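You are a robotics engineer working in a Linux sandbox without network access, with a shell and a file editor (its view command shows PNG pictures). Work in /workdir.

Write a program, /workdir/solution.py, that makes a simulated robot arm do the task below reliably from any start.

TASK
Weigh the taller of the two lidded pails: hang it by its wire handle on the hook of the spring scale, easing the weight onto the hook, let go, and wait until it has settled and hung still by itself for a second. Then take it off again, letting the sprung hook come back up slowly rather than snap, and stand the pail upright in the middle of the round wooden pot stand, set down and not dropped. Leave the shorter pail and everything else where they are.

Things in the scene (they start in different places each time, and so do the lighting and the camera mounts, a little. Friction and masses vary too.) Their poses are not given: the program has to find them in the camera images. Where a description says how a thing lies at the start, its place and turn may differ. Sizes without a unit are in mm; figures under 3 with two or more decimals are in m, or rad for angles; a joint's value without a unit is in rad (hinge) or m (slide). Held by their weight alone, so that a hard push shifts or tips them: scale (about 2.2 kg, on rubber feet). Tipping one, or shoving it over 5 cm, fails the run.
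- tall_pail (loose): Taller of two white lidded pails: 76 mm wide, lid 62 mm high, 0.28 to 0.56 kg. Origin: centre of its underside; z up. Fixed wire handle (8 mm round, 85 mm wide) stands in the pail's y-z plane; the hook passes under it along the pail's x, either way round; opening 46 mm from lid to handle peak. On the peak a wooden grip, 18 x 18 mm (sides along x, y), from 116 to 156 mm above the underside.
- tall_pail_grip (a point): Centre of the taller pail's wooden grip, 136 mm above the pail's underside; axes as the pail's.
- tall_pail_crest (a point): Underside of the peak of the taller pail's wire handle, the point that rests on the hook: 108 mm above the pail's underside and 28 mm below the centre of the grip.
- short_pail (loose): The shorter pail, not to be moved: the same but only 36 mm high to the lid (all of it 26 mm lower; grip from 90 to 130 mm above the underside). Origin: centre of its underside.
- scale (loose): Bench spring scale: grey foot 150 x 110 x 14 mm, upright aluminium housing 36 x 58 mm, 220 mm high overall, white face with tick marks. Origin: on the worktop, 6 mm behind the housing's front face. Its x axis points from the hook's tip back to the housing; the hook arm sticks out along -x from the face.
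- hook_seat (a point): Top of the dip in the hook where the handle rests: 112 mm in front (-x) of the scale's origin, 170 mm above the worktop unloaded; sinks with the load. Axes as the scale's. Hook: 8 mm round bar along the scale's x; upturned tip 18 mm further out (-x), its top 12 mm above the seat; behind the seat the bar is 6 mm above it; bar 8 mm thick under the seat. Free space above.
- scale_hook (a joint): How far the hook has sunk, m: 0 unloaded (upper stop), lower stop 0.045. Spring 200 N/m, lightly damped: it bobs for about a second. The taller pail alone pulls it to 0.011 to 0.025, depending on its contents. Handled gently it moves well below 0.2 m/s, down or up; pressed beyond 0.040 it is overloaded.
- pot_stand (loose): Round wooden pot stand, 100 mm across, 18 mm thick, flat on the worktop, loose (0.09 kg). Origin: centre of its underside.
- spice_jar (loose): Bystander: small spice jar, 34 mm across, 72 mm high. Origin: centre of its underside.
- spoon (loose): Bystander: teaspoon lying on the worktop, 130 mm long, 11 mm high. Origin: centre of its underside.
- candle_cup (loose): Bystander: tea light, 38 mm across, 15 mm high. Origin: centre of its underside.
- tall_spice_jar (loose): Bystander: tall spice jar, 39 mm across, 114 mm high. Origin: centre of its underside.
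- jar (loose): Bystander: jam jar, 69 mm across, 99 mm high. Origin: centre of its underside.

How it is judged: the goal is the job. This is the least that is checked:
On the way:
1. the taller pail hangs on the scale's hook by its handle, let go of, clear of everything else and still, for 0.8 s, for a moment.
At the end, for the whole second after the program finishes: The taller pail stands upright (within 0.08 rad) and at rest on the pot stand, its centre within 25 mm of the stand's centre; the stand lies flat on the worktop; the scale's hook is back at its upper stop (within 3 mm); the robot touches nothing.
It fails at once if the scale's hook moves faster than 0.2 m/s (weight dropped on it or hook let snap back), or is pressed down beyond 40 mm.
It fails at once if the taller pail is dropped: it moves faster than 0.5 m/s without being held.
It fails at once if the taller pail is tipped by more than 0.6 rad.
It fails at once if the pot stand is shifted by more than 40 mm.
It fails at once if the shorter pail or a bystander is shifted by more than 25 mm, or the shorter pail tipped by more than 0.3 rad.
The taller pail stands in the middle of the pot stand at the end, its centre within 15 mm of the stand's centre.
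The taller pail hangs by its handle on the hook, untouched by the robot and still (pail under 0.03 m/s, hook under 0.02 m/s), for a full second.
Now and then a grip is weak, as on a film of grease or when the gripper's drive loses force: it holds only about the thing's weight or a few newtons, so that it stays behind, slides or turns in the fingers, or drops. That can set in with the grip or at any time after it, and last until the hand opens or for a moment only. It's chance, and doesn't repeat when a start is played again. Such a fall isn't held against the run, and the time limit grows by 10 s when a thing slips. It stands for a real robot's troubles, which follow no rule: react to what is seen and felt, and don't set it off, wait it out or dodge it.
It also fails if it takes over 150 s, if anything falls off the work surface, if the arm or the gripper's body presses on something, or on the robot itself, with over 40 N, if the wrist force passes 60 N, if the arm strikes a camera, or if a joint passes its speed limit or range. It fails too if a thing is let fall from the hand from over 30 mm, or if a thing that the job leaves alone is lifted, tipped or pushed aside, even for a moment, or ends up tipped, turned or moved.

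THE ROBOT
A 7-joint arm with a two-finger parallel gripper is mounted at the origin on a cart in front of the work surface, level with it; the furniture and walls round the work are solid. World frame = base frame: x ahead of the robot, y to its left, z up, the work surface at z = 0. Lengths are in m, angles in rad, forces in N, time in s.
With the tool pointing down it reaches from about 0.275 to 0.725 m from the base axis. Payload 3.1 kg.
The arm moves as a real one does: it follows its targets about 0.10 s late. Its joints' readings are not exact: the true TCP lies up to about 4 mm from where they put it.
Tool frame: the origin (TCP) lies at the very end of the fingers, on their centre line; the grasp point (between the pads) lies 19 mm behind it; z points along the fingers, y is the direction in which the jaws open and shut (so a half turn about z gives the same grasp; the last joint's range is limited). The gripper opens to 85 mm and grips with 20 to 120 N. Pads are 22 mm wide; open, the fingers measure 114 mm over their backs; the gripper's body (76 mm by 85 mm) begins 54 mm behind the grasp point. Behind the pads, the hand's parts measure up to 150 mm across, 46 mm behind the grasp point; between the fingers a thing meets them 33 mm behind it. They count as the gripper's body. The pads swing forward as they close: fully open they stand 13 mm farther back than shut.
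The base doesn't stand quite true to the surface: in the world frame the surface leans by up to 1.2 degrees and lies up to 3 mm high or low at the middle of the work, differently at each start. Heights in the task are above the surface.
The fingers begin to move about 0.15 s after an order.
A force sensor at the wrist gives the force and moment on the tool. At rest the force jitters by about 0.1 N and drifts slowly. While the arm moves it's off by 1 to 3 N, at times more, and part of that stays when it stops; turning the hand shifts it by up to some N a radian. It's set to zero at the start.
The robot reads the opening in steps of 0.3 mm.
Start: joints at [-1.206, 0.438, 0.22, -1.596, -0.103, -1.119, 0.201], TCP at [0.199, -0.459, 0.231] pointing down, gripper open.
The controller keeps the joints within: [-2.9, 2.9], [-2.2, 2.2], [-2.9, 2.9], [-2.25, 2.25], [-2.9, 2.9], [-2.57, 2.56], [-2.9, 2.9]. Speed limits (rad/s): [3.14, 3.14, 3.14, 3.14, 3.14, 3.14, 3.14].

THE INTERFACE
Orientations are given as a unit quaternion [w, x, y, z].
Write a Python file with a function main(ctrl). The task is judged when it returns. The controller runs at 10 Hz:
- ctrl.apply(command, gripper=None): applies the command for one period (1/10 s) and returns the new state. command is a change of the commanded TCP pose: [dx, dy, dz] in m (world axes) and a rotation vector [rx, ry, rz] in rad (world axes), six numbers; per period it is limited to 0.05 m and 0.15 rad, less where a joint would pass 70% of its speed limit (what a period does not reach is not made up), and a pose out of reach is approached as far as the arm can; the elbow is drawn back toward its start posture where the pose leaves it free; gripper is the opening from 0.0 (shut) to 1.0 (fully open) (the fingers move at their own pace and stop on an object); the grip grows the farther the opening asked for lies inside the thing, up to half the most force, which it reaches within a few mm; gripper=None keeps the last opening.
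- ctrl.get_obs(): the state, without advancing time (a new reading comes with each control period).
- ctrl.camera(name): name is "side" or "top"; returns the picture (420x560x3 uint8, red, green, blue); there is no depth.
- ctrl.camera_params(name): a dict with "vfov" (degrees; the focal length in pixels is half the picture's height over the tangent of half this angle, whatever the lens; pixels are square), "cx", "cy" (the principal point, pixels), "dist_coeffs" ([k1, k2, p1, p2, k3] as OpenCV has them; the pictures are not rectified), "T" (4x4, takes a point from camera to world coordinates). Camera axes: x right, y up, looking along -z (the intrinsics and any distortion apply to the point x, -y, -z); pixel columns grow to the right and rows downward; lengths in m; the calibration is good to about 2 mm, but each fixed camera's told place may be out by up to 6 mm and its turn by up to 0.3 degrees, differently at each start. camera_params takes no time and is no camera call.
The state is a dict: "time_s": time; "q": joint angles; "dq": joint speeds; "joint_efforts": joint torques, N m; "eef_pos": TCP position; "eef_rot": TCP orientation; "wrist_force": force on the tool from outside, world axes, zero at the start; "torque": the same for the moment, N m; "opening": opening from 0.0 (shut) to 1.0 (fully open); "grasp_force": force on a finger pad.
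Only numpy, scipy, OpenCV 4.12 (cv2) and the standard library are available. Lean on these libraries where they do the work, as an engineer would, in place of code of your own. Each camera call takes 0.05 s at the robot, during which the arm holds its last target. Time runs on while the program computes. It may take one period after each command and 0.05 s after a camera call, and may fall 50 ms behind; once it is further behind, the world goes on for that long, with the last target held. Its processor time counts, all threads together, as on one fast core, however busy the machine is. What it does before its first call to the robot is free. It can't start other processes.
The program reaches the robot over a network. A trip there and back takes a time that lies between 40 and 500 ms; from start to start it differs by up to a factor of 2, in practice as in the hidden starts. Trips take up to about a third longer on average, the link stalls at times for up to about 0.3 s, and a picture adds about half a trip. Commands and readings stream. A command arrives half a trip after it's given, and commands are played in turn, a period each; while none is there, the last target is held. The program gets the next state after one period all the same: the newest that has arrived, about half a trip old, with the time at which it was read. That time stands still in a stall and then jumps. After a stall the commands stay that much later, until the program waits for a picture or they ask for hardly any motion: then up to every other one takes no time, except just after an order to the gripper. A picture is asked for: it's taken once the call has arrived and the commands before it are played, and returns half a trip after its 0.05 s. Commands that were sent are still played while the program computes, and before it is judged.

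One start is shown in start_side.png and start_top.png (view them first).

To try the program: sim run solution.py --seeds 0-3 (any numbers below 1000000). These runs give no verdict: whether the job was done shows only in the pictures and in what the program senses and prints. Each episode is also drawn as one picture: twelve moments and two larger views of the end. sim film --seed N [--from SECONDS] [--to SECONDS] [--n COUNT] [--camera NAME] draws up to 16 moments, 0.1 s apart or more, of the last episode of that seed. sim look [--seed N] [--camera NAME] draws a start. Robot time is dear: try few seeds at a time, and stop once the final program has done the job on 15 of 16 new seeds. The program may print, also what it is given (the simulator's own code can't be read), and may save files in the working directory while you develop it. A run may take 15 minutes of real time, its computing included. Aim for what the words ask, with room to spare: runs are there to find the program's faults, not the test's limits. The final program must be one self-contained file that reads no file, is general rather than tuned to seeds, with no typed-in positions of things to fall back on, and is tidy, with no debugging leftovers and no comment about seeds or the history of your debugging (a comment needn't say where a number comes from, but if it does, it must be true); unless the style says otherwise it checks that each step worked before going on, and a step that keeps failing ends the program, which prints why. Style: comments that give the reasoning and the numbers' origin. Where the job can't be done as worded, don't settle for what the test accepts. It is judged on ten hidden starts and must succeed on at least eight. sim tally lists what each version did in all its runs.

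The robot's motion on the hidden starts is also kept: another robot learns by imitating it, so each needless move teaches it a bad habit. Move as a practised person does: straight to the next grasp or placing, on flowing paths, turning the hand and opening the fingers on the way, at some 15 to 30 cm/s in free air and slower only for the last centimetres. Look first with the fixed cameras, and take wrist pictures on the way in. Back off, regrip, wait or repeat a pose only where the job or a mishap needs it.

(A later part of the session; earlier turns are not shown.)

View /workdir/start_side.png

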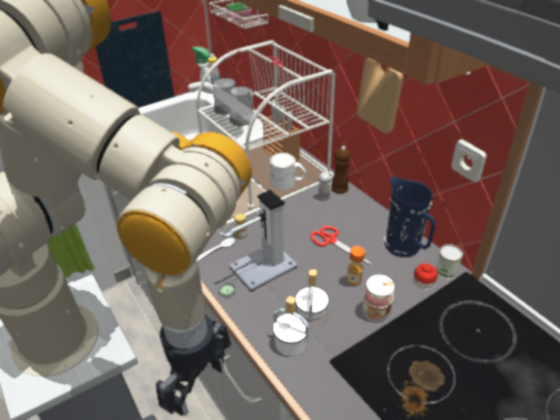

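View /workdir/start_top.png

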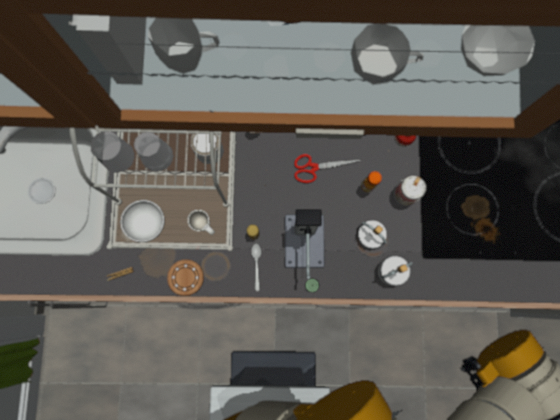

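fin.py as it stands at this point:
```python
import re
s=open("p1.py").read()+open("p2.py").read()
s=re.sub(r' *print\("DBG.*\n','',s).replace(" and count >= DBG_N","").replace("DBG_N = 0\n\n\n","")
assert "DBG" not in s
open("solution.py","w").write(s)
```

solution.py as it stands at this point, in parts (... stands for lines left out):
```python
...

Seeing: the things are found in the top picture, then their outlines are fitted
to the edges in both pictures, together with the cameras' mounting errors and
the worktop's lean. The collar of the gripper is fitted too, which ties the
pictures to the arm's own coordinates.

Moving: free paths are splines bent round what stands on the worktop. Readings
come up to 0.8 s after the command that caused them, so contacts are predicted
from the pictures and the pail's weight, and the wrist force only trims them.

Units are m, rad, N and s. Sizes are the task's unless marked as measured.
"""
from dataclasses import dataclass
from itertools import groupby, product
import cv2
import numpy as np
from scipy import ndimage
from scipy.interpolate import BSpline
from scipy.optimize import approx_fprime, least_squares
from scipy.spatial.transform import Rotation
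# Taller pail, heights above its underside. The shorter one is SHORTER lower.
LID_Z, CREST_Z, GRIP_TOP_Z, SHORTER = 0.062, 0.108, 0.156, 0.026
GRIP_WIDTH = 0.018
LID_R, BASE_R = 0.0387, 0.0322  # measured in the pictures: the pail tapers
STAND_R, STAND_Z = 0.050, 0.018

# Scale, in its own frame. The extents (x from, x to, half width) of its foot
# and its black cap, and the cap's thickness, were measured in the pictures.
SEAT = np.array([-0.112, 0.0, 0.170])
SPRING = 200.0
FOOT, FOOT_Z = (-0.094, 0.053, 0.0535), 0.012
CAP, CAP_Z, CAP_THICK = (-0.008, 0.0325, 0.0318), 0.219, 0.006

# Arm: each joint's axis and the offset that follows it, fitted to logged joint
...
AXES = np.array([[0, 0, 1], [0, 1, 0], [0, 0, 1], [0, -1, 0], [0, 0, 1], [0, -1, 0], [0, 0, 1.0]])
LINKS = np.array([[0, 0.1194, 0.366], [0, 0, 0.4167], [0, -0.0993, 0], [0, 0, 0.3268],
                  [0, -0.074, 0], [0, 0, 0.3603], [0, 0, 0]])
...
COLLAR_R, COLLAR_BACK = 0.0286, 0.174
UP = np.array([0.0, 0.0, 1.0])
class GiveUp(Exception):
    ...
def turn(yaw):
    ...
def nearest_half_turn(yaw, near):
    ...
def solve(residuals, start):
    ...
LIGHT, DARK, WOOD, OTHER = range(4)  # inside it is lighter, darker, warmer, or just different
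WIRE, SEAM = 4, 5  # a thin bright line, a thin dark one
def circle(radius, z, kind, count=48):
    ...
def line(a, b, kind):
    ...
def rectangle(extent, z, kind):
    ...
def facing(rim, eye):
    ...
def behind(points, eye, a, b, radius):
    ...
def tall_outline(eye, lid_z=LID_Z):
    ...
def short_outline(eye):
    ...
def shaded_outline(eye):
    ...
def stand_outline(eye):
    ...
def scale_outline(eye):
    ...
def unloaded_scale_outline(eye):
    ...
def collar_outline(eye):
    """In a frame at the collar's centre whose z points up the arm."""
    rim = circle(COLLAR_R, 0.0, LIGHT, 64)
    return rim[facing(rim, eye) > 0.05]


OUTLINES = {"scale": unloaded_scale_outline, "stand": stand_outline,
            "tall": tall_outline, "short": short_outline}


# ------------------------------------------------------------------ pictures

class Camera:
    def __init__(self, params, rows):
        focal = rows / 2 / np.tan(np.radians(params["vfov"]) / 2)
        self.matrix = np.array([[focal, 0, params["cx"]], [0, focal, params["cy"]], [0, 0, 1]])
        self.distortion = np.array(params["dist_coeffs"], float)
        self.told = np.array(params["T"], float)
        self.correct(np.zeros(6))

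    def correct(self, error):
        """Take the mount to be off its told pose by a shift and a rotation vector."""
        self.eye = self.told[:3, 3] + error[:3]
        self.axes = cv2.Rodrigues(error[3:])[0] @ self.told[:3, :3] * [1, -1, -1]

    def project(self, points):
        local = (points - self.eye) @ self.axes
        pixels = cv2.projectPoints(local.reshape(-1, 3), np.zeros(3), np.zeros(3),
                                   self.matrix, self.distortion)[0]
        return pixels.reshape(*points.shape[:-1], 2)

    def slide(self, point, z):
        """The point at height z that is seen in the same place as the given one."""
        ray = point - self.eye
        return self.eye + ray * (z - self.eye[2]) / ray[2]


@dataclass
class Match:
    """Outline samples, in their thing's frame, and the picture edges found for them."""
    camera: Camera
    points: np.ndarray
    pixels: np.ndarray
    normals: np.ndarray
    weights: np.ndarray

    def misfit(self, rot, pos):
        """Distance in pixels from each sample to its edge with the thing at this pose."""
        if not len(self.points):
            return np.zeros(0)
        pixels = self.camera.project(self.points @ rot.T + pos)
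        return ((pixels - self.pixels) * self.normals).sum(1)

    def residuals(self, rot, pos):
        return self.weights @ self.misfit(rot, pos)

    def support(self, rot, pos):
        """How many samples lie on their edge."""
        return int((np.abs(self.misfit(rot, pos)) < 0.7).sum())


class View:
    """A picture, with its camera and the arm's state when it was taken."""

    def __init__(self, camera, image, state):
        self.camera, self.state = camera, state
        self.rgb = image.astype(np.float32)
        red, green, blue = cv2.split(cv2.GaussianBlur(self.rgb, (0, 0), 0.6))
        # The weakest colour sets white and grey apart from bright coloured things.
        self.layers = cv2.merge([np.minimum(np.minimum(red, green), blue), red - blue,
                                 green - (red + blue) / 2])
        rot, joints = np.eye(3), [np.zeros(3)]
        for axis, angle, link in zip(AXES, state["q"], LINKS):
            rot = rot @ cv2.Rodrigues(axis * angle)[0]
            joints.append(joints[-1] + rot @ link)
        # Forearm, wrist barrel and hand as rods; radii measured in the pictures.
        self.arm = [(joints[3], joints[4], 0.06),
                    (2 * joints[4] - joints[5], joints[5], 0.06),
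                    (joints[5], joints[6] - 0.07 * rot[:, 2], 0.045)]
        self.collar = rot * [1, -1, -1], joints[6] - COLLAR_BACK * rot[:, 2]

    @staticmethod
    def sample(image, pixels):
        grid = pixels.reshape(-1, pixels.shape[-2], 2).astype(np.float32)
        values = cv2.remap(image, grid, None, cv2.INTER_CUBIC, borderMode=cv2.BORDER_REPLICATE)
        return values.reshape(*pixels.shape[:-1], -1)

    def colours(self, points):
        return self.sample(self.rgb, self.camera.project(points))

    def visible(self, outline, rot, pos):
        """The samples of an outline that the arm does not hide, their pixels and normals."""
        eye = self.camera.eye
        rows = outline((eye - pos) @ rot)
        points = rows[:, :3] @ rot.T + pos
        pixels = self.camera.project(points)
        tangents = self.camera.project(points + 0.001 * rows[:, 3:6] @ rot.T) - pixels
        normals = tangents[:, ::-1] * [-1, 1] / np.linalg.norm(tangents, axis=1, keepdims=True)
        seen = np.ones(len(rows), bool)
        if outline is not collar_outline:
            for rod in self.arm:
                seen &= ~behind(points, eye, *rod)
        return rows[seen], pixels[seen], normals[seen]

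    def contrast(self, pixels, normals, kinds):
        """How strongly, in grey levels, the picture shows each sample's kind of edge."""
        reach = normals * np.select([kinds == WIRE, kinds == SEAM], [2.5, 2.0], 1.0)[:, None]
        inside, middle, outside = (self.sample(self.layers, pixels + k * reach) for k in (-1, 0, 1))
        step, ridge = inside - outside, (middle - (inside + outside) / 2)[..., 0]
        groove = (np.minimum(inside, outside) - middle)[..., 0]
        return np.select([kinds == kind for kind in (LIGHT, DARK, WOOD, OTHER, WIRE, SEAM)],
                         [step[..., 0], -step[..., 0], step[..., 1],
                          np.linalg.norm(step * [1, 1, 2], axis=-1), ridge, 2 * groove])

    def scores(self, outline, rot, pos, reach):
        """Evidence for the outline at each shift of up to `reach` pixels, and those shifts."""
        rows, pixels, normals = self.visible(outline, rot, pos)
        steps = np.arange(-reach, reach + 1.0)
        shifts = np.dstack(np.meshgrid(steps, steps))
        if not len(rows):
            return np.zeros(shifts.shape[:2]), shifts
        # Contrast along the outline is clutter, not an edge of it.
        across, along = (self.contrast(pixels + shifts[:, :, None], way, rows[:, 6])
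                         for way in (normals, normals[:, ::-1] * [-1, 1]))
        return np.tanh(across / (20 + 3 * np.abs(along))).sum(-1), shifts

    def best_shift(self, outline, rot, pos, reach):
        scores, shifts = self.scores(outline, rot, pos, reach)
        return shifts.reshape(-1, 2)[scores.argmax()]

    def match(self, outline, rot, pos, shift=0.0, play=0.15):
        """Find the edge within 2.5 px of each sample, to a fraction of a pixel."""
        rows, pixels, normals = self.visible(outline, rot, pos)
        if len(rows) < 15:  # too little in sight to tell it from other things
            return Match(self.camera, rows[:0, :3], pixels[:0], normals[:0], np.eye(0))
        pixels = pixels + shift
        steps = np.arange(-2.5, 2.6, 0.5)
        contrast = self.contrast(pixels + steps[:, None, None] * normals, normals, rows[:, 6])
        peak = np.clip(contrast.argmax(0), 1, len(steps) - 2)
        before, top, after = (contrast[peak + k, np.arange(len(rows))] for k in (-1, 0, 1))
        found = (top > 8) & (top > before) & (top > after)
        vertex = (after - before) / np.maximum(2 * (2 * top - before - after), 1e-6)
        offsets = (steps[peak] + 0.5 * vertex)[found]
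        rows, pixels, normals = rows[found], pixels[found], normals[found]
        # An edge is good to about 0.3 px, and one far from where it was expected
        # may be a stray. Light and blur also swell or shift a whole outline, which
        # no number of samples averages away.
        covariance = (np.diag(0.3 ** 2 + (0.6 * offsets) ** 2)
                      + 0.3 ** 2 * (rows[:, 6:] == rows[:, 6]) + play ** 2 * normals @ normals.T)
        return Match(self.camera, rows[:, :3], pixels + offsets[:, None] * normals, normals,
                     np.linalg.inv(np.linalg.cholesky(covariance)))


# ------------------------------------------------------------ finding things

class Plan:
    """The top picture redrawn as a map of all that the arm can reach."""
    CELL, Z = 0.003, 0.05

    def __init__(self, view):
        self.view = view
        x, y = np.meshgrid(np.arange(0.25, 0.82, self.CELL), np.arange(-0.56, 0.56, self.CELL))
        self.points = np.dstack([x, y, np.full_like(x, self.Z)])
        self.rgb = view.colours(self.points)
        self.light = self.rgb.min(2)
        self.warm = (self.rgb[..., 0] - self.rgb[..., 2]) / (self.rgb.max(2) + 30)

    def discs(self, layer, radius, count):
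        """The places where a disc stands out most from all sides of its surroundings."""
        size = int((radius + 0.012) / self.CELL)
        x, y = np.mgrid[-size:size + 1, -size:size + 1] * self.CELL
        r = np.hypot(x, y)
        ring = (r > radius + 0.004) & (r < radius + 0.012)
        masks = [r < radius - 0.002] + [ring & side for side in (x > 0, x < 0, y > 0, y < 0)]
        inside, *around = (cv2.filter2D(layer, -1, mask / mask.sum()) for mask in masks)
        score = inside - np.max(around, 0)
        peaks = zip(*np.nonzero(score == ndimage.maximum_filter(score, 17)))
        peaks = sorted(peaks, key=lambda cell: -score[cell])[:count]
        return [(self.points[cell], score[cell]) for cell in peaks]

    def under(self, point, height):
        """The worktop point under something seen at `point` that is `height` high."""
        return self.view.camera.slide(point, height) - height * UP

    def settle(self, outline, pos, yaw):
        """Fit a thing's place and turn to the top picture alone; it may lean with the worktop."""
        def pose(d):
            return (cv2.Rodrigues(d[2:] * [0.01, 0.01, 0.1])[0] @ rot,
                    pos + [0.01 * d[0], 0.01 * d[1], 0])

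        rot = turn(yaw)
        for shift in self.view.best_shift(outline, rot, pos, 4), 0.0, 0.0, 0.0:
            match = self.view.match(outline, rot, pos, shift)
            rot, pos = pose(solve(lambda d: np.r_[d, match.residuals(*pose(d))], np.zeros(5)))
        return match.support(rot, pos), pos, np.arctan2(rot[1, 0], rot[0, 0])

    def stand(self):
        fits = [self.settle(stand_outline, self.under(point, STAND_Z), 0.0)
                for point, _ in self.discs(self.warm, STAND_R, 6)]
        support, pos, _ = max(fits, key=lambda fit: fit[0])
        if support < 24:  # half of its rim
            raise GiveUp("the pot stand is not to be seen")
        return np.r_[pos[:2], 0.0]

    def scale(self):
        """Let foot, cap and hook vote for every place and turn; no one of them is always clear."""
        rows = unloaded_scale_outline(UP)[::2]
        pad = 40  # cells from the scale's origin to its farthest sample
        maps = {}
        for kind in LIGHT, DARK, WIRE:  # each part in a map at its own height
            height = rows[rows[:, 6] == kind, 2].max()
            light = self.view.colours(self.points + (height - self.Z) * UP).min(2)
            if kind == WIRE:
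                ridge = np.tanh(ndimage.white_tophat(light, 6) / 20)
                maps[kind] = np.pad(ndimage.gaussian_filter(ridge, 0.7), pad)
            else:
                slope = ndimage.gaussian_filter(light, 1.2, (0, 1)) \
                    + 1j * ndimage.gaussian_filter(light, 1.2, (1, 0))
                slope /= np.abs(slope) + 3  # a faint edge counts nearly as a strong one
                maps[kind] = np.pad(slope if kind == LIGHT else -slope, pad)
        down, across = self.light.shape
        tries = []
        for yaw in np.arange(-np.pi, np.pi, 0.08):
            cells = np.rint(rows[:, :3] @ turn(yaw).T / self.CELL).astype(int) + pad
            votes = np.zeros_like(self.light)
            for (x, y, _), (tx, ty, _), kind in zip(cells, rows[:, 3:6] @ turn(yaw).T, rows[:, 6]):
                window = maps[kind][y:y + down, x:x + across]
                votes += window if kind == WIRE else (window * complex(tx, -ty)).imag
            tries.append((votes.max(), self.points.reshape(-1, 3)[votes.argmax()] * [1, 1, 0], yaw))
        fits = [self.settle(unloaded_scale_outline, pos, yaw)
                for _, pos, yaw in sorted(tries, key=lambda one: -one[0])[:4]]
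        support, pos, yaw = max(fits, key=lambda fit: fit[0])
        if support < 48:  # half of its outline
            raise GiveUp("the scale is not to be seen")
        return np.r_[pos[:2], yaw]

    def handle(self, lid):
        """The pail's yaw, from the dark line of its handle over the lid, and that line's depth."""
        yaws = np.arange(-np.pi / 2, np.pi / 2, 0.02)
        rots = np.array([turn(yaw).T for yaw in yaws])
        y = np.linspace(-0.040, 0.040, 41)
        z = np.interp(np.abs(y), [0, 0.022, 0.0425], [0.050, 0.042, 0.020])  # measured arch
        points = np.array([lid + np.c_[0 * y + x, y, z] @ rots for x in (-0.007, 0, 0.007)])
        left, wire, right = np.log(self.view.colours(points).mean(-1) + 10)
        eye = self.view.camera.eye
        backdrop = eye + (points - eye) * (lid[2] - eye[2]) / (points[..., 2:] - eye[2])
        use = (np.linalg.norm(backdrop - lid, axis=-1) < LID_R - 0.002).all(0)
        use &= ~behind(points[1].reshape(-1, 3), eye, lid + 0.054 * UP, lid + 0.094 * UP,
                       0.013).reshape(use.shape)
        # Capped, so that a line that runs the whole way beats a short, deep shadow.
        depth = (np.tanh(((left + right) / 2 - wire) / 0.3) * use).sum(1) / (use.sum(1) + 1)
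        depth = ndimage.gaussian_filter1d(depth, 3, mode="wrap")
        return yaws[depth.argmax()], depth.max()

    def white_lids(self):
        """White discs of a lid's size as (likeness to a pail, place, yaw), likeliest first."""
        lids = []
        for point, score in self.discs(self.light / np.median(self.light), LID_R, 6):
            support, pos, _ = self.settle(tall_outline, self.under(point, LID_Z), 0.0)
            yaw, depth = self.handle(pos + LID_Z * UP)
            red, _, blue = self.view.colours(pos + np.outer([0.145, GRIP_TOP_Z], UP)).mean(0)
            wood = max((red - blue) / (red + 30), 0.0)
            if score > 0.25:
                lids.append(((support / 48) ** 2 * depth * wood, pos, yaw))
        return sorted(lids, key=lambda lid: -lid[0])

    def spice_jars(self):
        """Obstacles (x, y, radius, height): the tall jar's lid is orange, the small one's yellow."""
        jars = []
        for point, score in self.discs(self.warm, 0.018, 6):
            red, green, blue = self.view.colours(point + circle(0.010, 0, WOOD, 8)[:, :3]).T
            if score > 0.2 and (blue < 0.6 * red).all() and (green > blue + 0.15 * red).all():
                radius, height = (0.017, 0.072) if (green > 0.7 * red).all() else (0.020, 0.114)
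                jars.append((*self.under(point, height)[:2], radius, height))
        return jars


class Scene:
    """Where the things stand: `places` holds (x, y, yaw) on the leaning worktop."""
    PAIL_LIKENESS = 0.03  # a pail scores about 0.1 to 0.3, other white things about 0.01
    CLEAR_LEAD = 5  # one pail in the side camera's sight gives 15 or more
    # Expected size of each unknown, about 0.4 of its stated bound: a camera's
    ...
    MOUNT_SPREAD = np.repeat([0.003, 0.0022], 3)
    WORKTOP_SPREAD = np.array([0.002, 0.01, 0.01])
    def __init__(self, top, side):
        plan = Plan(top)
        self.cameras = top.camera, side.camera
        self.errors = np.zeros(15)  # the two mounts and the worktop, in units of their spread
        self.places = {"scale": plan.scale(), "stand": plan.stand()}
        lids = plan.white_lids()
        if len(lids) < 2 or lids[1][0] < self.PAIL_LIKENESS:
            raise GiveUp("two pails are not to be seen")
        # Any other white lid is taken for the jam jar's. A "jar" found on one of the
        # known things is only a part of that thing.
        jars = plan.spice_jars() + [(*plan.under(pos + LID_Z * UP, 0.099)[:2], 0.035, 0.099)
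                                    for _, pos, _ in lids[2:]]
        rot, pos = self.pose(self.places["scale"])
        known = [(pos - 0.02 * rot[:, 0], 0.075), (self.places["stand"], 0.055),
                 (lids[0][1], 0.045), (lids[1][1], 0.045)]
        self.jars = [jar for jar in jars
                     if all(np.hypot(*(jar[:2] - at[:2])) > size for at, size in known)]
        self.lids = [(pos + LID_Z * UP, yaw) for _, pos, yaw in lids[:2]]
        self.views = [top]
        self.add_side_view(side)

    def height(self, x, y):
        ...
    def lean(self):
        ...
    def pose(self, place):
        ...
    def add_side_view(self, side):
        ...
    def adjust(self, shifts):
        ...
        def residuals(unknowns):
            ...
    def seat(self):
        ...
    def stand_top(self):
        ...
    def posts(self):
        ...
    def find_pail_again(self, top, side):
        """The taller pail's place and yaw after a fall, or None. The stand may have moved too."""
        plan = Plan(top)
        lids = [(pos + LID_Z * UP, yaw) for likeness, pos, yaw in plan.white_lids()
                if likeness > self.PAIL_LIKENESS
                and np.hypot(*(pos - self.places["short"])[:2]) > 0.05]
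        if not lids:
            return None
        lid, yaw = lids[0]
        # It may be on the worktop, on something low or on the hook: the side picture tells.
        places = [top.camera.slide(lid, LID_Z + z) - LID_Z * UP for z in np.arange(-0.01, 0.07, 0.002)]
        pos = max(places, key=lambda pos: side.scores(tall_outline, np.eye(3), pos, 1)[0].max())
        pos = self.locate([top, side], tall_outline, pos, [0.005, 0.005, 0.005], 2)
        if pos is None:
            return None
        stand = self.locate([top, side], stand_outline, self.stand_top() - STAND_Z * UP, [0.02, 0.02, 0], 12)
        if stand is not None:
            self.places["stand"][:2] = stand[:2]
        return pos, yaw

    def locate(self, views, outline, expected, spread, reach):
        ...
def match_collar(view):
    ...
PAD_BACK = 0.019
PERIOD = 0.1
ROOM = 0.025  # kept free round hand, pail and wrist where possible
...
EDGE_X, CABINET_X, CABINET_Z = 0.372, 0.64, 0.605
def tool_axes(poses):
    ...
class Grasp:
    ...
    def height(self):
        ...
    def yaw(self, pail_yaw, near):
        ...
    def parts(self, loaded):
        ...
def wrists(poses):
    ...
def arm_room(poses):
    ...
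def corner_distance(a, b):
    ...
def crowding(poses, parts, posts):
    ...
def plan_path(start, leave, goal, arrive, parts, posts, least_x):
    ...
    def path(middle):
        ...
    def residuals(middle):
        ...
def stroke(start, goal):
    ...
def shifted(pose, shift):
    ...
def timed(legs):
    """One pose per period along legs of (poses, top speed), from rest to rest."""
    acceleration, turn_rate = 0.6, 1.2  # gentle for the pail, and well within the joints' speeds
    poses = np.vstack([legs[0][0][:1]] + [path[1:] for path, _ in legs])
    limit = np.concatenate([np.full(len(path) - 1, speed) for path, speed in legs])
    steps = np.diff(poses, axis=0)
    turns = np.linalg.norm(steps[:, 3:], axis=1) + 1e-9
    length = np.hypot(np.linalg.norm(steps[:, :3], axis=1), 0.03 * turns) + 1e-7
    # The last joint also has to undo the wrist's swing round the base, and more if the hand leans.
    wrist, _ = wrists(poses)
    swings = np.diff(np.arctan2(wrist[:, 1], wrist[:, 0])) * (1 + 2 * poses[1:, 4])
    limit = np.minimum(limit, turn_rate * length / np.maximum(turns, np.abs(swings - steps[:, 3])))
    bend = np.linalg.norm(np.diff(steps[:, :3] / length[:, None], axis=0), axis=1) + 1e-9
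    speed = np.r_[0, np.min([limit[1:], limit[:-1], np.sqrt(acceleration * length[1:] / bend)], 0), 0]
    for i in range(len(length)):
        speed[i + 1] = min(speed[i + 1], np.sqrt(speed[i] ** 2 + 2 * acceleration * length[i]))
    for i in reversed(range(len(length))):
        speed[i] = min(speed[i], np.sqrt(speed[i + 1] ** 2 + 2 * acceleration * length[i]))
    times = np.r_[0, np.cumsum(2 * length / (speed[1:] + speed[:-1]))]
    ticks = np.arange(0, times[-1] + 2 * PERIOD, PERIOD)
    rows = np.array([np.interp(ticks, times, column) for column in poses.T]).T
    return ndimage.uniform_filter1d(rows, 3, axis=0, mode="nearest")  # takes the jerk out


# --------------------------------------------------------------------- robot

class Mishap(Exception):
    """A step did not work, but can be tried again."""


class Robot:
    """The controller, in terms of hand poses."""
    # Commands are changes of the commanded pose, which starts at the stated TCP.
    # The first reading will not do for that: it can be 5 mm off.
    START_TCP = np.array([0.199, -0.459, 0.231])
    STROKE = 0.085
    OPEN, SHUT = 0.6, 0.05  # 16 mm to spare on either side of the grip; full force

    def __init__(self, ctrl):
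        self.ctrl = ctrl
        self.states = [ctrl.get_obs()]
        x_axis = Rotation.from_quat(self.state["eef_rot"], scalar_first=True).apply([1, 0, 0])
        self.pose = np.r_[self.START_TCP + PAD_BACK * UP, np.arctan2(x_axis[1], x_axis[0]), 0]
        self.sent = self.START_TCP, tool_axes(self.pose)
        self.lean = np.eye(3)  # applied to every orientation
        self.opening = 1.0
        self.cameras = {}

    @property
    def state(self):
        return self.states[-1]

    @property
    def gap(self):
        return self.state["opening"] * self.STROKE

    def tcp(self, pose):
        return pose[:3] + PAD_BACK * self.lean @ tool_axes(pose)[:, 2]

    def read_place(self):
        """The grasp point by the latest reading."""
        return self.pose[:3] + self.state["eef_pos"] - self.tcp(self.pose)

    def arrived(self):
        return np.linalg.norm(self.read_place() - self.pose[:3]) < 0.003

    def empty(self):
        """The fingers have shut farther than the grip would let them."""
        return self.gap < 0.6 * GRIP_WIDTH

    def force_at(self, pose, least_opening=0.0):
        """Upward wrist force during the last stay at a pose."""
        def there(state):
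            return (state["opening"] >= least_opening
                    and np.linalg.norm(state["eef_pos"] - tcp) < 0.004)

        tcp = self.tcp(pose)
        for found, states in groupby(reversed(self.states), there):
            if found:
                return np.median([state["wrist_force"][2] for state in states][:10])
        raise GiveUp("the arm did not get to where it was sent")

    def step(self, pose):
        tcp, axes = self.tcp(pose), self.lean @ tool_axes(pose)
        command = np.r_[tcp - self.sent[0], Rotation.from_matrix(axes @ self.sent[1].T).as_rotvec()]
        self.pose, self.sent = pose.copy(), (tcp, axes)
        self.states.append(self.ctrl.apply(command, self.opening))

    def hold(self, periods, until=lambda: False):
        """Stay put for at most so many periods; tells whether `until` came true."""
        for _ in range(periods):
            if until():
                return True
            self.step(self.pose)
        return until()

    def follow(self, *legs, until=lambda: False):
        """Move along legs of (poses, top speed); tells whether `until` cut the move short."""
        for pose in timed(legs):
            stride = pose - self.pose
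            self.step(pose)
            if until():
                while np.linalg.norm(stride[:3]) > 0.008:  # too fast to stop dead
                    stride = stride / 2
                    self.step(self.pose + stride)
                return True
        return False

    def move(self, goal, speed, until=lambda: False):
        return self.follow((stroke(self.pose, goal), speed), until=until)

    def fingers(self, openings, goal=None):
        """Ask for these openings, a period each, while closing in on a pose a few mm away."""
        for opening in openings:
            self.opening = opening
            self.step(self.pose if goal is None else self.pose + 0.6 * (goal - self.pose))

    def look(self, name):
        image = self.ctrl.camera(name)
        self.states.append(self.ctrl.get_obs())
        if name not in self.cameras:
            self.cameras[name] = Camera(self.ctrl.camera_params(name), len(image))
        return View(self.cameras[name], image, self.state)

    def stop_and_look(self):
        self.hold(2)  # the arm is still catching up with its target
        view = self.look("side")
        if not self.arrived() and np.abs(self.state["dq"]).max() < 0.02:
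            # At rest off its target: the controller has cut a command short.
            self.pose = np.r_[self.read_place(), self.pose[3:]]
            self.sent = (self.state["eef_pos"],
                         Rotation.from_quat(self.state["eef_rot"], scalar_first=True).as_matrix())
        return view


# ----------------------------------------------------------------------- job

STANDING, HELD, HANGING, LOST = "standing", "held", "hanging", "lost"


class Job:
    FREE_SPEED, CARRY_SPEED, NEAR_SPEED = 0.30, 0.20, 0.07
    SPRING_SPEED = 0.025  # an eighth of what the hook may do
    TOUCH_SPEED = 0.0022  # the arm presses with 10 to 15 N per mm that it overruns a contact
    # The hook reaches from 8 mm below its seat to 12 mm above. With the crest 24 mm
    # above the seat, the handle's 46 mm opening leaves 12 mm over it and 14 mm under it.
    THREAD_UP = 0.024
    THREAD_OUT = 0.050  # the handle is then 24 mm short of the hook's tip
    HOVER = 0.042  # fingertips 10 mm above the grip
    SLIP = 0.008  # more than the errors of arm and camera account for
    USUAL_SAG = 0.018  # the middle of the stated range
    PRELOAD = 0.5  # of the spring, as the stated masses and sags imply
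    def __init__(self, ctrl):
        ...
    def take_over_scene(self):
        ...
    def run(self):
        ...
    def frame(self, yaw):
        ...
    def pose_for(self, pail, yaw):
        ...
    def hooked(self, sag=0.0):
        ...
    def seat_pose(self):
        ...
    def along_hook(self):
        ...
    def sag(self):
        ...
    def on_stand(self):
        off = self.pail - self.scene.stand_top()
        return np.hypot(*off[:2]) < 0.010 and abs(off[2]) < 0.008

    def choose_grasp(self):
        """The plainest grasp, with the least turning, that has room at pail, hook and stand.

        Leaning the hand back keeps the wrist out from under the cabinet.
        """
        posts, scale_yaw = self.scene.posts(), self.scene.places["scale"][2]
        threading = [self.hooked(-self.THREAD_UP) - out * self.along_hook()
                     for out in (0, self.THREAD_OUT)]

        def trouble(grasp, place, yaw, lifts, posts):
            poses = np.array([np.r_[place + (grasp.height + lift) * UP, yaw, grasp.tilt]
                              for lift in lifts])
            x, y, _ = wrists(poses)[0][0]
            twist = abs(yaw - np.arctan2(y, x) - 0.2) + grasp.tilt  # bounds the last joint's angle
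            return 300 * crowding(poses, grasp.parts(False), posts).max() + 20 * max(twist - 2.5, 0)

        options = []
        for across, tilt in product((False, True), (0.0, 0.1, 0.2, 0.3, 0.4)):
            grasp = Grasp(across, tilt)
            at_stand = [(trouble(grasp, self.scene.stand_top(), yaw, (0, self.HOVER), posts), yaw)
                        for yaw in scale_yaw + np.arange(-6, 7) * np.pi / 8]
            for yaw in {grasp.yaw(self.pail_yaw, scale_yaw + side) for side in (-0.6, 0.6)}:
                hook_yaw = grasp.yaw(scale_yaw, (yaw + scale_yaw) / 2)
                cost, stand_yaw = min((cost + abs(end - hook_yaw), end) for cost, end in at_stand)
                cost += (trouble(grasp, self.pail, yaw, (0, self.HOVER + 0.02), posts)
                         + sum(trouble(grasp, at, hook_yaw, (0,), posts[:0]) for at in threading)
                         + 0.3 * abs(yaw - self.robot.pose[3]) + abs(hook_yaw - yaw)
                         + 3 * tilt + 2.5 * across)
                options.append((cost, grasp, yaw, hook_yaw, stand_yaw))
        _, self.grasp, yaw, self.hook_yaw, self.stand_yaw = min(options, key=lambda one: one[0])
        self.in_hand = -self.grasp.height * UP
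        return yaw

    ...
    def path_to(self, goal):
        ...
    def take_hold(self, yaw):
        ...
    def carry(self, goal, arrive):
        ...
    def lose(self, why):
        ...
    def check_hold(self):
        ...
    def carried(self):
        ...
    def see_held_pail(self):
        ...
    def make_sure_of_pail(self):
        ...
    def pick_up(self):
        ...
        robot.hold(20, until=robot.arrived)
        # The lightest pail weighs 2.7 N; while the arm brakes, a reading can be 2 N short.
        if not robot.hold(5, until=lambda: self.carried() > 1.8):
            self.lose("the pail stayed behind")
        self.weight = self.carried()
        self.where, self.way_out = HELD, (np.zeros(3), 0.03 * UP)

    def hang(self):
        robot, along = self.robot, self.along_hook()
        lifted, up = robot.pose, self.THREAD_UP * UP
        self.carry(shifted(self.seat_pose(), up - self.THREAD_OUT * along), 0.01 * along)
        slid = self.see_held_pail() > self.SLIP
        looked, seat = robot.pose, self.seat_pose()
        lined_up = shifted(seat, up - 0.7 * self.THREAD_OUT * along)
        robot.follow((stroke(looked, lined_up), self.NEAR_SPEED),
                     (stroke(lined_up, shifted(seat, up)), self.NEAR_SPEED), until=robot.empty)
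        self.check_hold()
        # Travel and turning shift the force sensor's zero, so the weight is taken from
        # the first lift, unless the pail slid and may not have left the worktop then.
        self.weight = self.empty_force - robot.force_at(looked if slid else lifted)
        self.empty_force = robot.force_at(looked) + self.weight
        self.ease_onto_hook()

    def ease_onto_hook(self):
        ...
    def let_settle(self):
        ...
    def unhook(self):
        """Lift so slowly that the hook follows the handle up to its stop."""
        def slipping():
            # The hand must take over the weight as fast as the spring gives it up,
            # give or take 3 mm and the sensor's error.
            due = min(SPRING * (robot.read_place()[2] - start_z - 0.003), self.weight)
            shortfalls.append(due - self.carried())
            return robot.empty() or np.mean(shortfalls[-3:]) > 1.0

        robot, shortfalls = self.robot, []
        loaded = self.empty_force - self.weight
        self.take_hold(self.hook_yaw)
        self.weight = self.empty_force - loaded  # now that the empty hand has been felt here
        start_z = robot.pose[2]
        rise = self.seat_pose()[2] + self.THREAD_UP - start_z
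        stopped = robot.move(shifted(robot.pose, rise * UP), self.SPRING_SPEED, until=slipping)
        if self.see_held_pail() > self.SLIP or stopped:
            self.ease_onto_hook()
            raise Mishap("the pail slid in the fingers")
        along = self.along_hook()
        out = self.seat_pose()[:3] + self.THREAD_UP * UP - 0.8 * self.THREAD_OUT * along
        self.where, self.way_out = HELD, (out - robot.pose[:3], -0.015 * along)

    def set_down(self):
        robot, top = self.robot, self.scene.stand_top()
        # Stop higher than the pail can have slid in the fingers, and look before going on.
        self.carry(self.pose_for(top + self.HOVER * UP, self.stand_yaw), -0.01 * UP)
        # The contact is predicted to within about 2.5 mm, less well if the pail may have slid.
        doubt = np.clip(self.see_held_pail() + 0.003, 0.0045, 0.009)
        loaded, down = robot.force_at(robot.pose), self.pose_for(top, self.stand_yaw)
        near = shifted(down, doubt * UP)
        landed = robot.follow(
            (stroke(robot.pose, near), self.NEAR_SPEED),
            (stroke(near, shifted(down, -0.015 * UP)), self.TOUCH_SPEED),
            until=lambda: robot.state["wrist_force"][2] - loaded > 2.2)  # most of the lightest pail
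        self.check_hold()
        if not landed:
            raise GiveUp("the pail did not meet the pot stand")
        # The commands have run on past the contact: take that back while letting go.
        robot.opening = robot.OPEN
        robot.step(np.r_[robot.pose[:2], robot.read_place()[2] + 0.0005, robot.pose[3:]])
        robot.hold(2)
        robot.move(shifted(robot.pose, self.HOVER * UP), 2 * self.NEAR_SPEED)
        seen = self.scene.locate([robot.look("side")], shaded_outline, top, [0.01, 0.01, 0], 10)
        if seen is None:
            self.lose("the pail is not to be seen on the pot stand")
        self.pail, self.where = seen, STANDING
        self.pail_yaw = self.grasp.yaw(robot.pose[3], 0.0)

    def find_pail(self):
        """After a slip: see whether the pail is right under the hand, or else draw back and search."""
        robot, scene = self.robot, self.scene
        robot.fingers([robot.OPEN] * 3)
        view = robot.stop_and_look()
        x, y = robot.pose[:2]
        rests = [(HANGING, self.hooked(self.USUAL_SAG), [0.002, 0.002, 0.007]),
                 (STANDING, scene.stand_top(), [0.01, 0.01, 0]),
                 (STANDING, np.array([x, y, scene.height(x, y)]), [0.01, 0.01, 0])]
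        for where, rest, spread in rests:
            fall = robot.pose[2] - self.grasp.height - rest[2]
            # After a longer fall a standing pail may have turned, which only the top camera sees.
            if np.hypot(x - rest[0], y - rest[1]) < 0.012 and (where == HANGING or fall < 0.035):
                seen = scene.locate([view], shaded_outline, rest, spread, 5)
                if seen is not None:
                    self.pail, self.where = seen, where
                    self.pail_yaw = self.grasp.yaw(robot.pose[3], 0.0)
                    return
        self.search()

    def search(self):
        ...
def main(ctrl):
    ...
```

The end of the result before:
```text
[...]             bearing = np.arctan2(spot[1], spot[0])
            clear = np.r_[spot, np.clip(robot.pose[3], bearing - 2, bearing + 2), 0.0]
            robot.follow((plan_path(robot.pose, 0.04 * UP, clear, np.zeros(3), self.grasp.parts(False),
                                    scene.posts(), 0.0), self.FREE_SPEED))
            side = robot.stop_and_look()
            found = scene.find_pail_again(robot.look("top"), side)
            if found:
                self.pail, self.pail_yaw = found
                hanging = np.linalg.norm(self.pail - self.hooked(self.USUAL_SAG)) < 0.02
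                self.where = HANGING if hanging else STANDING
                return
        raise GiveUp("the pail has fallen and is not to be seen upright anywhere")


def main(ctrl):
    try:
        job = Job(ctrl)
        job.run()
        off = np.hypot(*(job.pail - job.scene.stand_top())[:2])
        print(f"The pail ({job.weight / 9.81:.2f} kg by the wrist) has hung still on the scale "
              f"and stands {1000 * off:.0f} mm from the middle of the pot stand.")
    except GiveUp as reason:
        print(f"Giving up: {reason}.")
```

```bash
cd /workdir; python3 - <<'E'
def rep(a,b):
    global s
    assert a in s,a
    s=s.replace(a,b)
s=open("p1.py").read()
rep("about 0.4 of its stated bound","about half of its stated bound")
rep("come up to 0.8 s after","come 0.5 to 0.9 s after")
rep("# and its black cap, and the cap's thickness, were measured in the pictures.","# and its black cap, their heights and the cap's thickness are as measured in the pictures.")
rep("# cells from the scale's origin to its farthest sample","# cells; more than from the scale's origin to its farthest sample")
rep("""        places = [top.camera.slide(lid, LID_Z + z) - LID_Z * UP for z in""","""        places = [top.camera.slide(lid, LID_Z + z) - LID_Z * UP
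                  for z in""")
rep("self.stand_top() - STAND_Z * UP, [0.02","self.stand_top() - STAND_Z * UP,\n                            [0.02")
rep("class Plan:","class Map:");s=s.replace("plan = Plan(top)","top_map = Map(top)").replace("plan.","top_map.")
rep("                                    for _, pos, _ in lids[2:]]","                                       for _, pos, _ in lids[2:]]")
open("p1.py","w").write(s)
s=open("p2.py").read()
rep("np.mean(shortfalls[-3:])","np.median(shortfalls[-3:])");rep("robot, shortfalls = self.robot, []","robot, shortfalls = self.robot, [0.0, 0.0]")
rep('''    def set_down(self):
''','''    def set_down(self):
        """Lower the pail until the stand bears it, let go, and see where it stands."""
        def landed():
            # Higher up the arm is faster, and its force reading may be some N off.
            high = robot.read_place()[2] > near[2] + 0.001
            return robot.state["wrist_force"][2] - loaded > (self.weight + 3 if high else 2.5)

''')
rep('''        landed = robot.follow(
            (stroke(robot.pose, near), self.NEAR_SPEED),
            (stroke(near, shifted(down, -0.015 * UP)), self.TOUCH_SPEED),
            until=lambda: robot.state["wrist_force"][2] - loaded > 2.2)  # most of the lightest pail
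        self.check_hold()
        if not landed:''','''        stopped = robot.follow((stroke(robot.pose, near), self.NEAR_SPEED),
                               (stroke(near, shifted(down, -0.015 * UP)), self.TOUCH_SPEED),
                               until=lambda: landed() or robot.empty())
        self.check_hold()
        if not stopped:''')
rep('''        self.pail_yaw = self.grasp.yaw(robot.pose[3], 0.0)

''','''        self.pail_yaw = self.grasp.yaw(robot.pose[3], 0.0)
        if not self.on_stand():
            raise Mishap("the pail is not in the middle of the pot stand")

''')
rep("    def hang(self):\n",'    def hang(self):\n        """Carry the pail to just before the hook, look, and pass the handle over the tip."""\n')
rep("# more than the errors of arm and camera account for","# more than the errors of arm and camera usually account for")
rep("        Leaning the hand back keeps the wrist out from under the cabinet.\n","        Leaning the hand back keeps the wrist out from under the cabinet. Costs are\n        in radians of turning; 3 mm less room counts about as much as one of them.\n")
rep("# the arm presses with 10 to 15 N per mm that it overruns a contact","# the arm was measured to press with 10 to 15 N per mm of overrun")
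open("p2.py","w").write(s)
E
python3 fin.py; sim run solution.py --seeds 100-107 | grep -v printed
```

```text
seed 100: ran (41.68 s, 1.09 s of it while the program computed)
  peaks (forces smoothed over 0.04 s; joint_speed as a share of its limit): {'wrist_N': 10.63, 'joint_speed': 0.4}
    Trying again: the pail slipped out of the hand.
    The pail (0.38 kg by the wrist) has hung still on the scale and stands 2 mm from the middle of the pot stand.
seed 101: ran (34.32 s, 0.82 s of it while the program computed)
  peaks (forces smoothed over 0.04 s; joint_speed as a share of its limit): {'wrist_N': 15.54, 'joint_speed': 0.2}
    The pail (0.56 kg by the wrist) has hung still on the scale and stands 1 mm from the middle of the pot stand.
seed 102: ran (30.07 s, 0.78 s of it while the program computed)
  peaks (forces smoothed over 0.04 s; joint_speed as a share of its limit): {'wrist_N': 14.59, 'joint_speed': 0.31}
    The pail (0.31 kg by the wrist) has hung still on the scale and stands 2 mm from the middle of the pot stand.
seed 103: ran (30.39 s, 0.81 s of it while the program computed)
  peaks (forces smoothed over 0.04 s; joint_speed as a share of its limit): {'wrist_N': 5.5, 'joint_speed': 0.21}
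    The pail (0.36 kg by the wrist) has hung still on the scale and stands 0 mm from the middle of the pot stand.
seed 104: ran (31.75 s, 0.66 s of it while the program computed)
  peaks (forces smoothed over 0.04 s; joint_speed as a share of its limit): {'wrist_N': 11.38, 'joint_speed': 0.36}
    The pail (0.51 kg by the wrist) has hung still on the scale and stands 1 mm from the middle of the pot stand.
seed 105: ran (32.68 s, 0.72 s of it while the program computed)
  peaks (forces smoothed over 0.04 s; joint_speed as a share of its limit): {'wrist_N': 15.58, 'joint_speed': 0.26}
    The pail (0.46 kg by the wrist) has hung still on the scale and stands 2 mm from the middle of the pot stand.
seed 106: ran (28.8 s, 0.78 s of it while the program computed)
  peaks (forces smoothed over 0.04 s; joint_speed as a share of its limit): {'wrist_N': 12.6, 'joint_speed': 0.21}
    The pail (0.53 kg by the wrist) has hung still on the scale and stands 3 mm from the middle of the pot stand.
seed 107: ran (31.67 s, 0.82 s of it while the program computed)
  peaks (forces smoothed over 0.04 s; joint_speed as a share of its limit): {'wrist_N': 13.19, 'joint_speed': 0.3}
    The pail (0.37 kg by the wrist) has hung still on the scale and stands 1 mm from the middle of the pot stand.
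seed 100 drawn, picture: /workdir/pics/film_75_100.png
seed 101 drawn, picture: /workdir/pics/film_75_101.png
seed 102 drawn, picture: /workdir/pics/film_75_102.png
seed 103 drawn, picture: /workdir/pics/film_75_103.png
seed 104 drawn, picture: /workdir/pics/film_75_104.png
seed 105 drawn, picture: /workdir/pics/film_75_105.png
seed 106 drawn, picture: /workdir/pics/film_75_106.png
seed 107 drawn, picture: /workdir/pics/film_75_107.png
8 run
```

View /workdir/pics/film_75_100.png

```bash
cd /workdir; sim film --seed 103 --from 25 --to 28.8 --n 12; sim run solution.py --seeds 108-115 | grep -v printed
```

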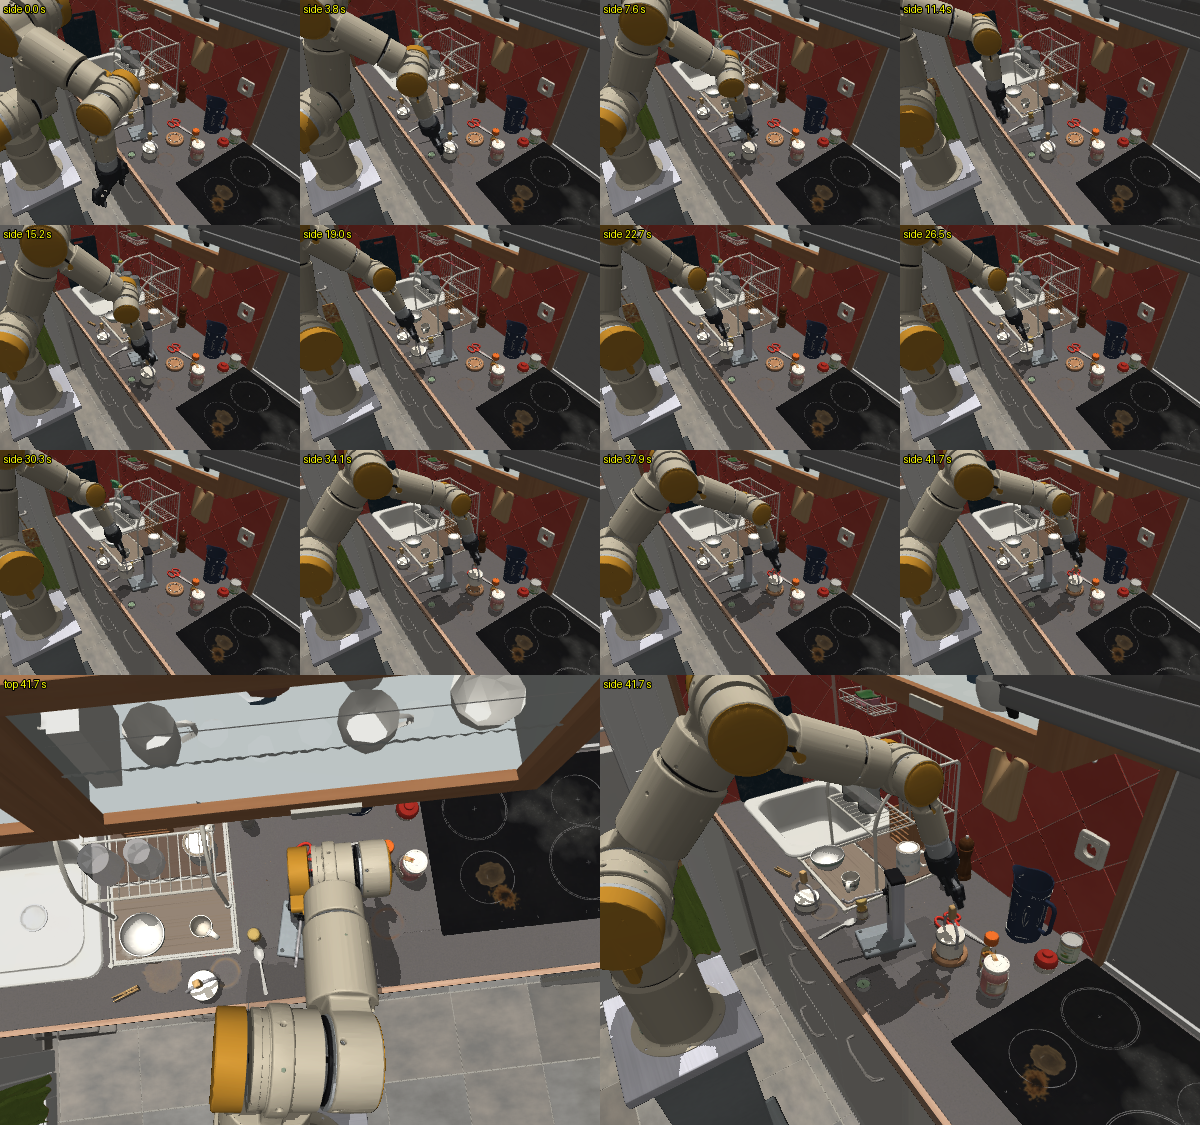

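```text
picture: /workdir/pics/part_2_103.png
seed 108: ran (30.68 s, 0.82 s of it while the program computed)
  peaks (forces smoothed over 0.04 s; joint_speed as a share of its limit): {'wrist_N': 11.69, 'joint_speed': 0.23}
    The pail (0.39 kg by the wrist) has hung still on the scale and stands 2 mm from the middle of the pot stand.
seed 109: ran (34.18 s, 0.78 s of it while the program computed)
  peaks (forces smoothed over 0.04 s; joint_speed as a share of its limit): {'wrist_N': 6.94, 'joint_speed': 0.41}
    The pail (0.54 kg by the wrist) has hung still on the scale and stands 2 mm from the middle of the pot stand.
seed 110: ran (31.32 s, 0.69 s of it while the program computed)
  peaks (forces smoothed over 0.04 s; joint_speed as a share of its limit): {'wrist_N': 13.23, 'joint_speed': 0.18}
    The pail (0.45 kg by the wrist) has hung still on the scale and stands 0 mm from the middle of the pot stand.
seed 111: ran (43.4 s, 1.07 s of it while the program computed)
  peaks (forces smoothed over 0.04 s; joint_speed as a share of its limit): {'wrist_N': 14.42, 'joint_speed': 0.27}
    Trying again: the pail slipped out of the hand.
    The pail (0.44 kg by the wrist) has hung still on the scale and stands 1 mm from the middle of the pot stand.
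seed 112: ran (30.47 s, 0.81 s of it while the program computed)
  peaks (forces smoothed over 0.04 s; joint_speed as a share of its limit): {'wrist_N': 20.92, 'joint_speed': 0.3}
    The pail (0.32 kg by the wrist) has hung still on the scale and stands 1 mm from the middle of the pot stand.
seed 113: ran (32.36 s, 0.81 s of it while the program computed)
  peaks (forces smoothed over 0.04 s; joint_speed as a share of its limit): {'wrist_N': 25.48, 'joint_speed': 0.24}
    The pail (0.54 kg by the wrist) has hung still on the scale and stands 1 mm from the middle of the pot stand.
seed 114: ran (34.55 s, 0.91 s of it while the program computed)
  peaks (forces smoothed over 0.04 s; joint_speed as a share of its limit): {'wrist_N': 10.82, 'joint_speed': 0.22}
    The pail (0.53 kg by the wrist) has hung still on the scale and stands 1 mm from the middle of the pot stand.
seed 115: ran (29.52 s, 0.71 s of it while the program computed)
  peaks (forces smoothed over 0.04 s; joint_speed as a share of its limit): {'wrist_N': 11.18, 'joint_speed': 0.23}
    The pail (0.38 kg by the wrist) has hung still on the scale and stands 1 mm from the middle of the pot stand.
seed 108 drawn, picture: /workdir/pics/film_83_108.png
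seed 109 drawn, picture: /workdir/pics/film_83_109.png
seed 110 drawn, picture: /workdir/pics/film_83_110.png
seed 111 drawn, picture: /workdir/pics/film_83_111.png
seed 112 drawn, picture: /workdir/pics/film_83_112.png
seed 113 drawn, picture: /workdir/pics/film_83_113.png
seed 114 drawn, picture: /workdir/pics/film_83_114.png
seed 115 drawn, picture: /workdir/pics/film_83_115.png
8 run
```

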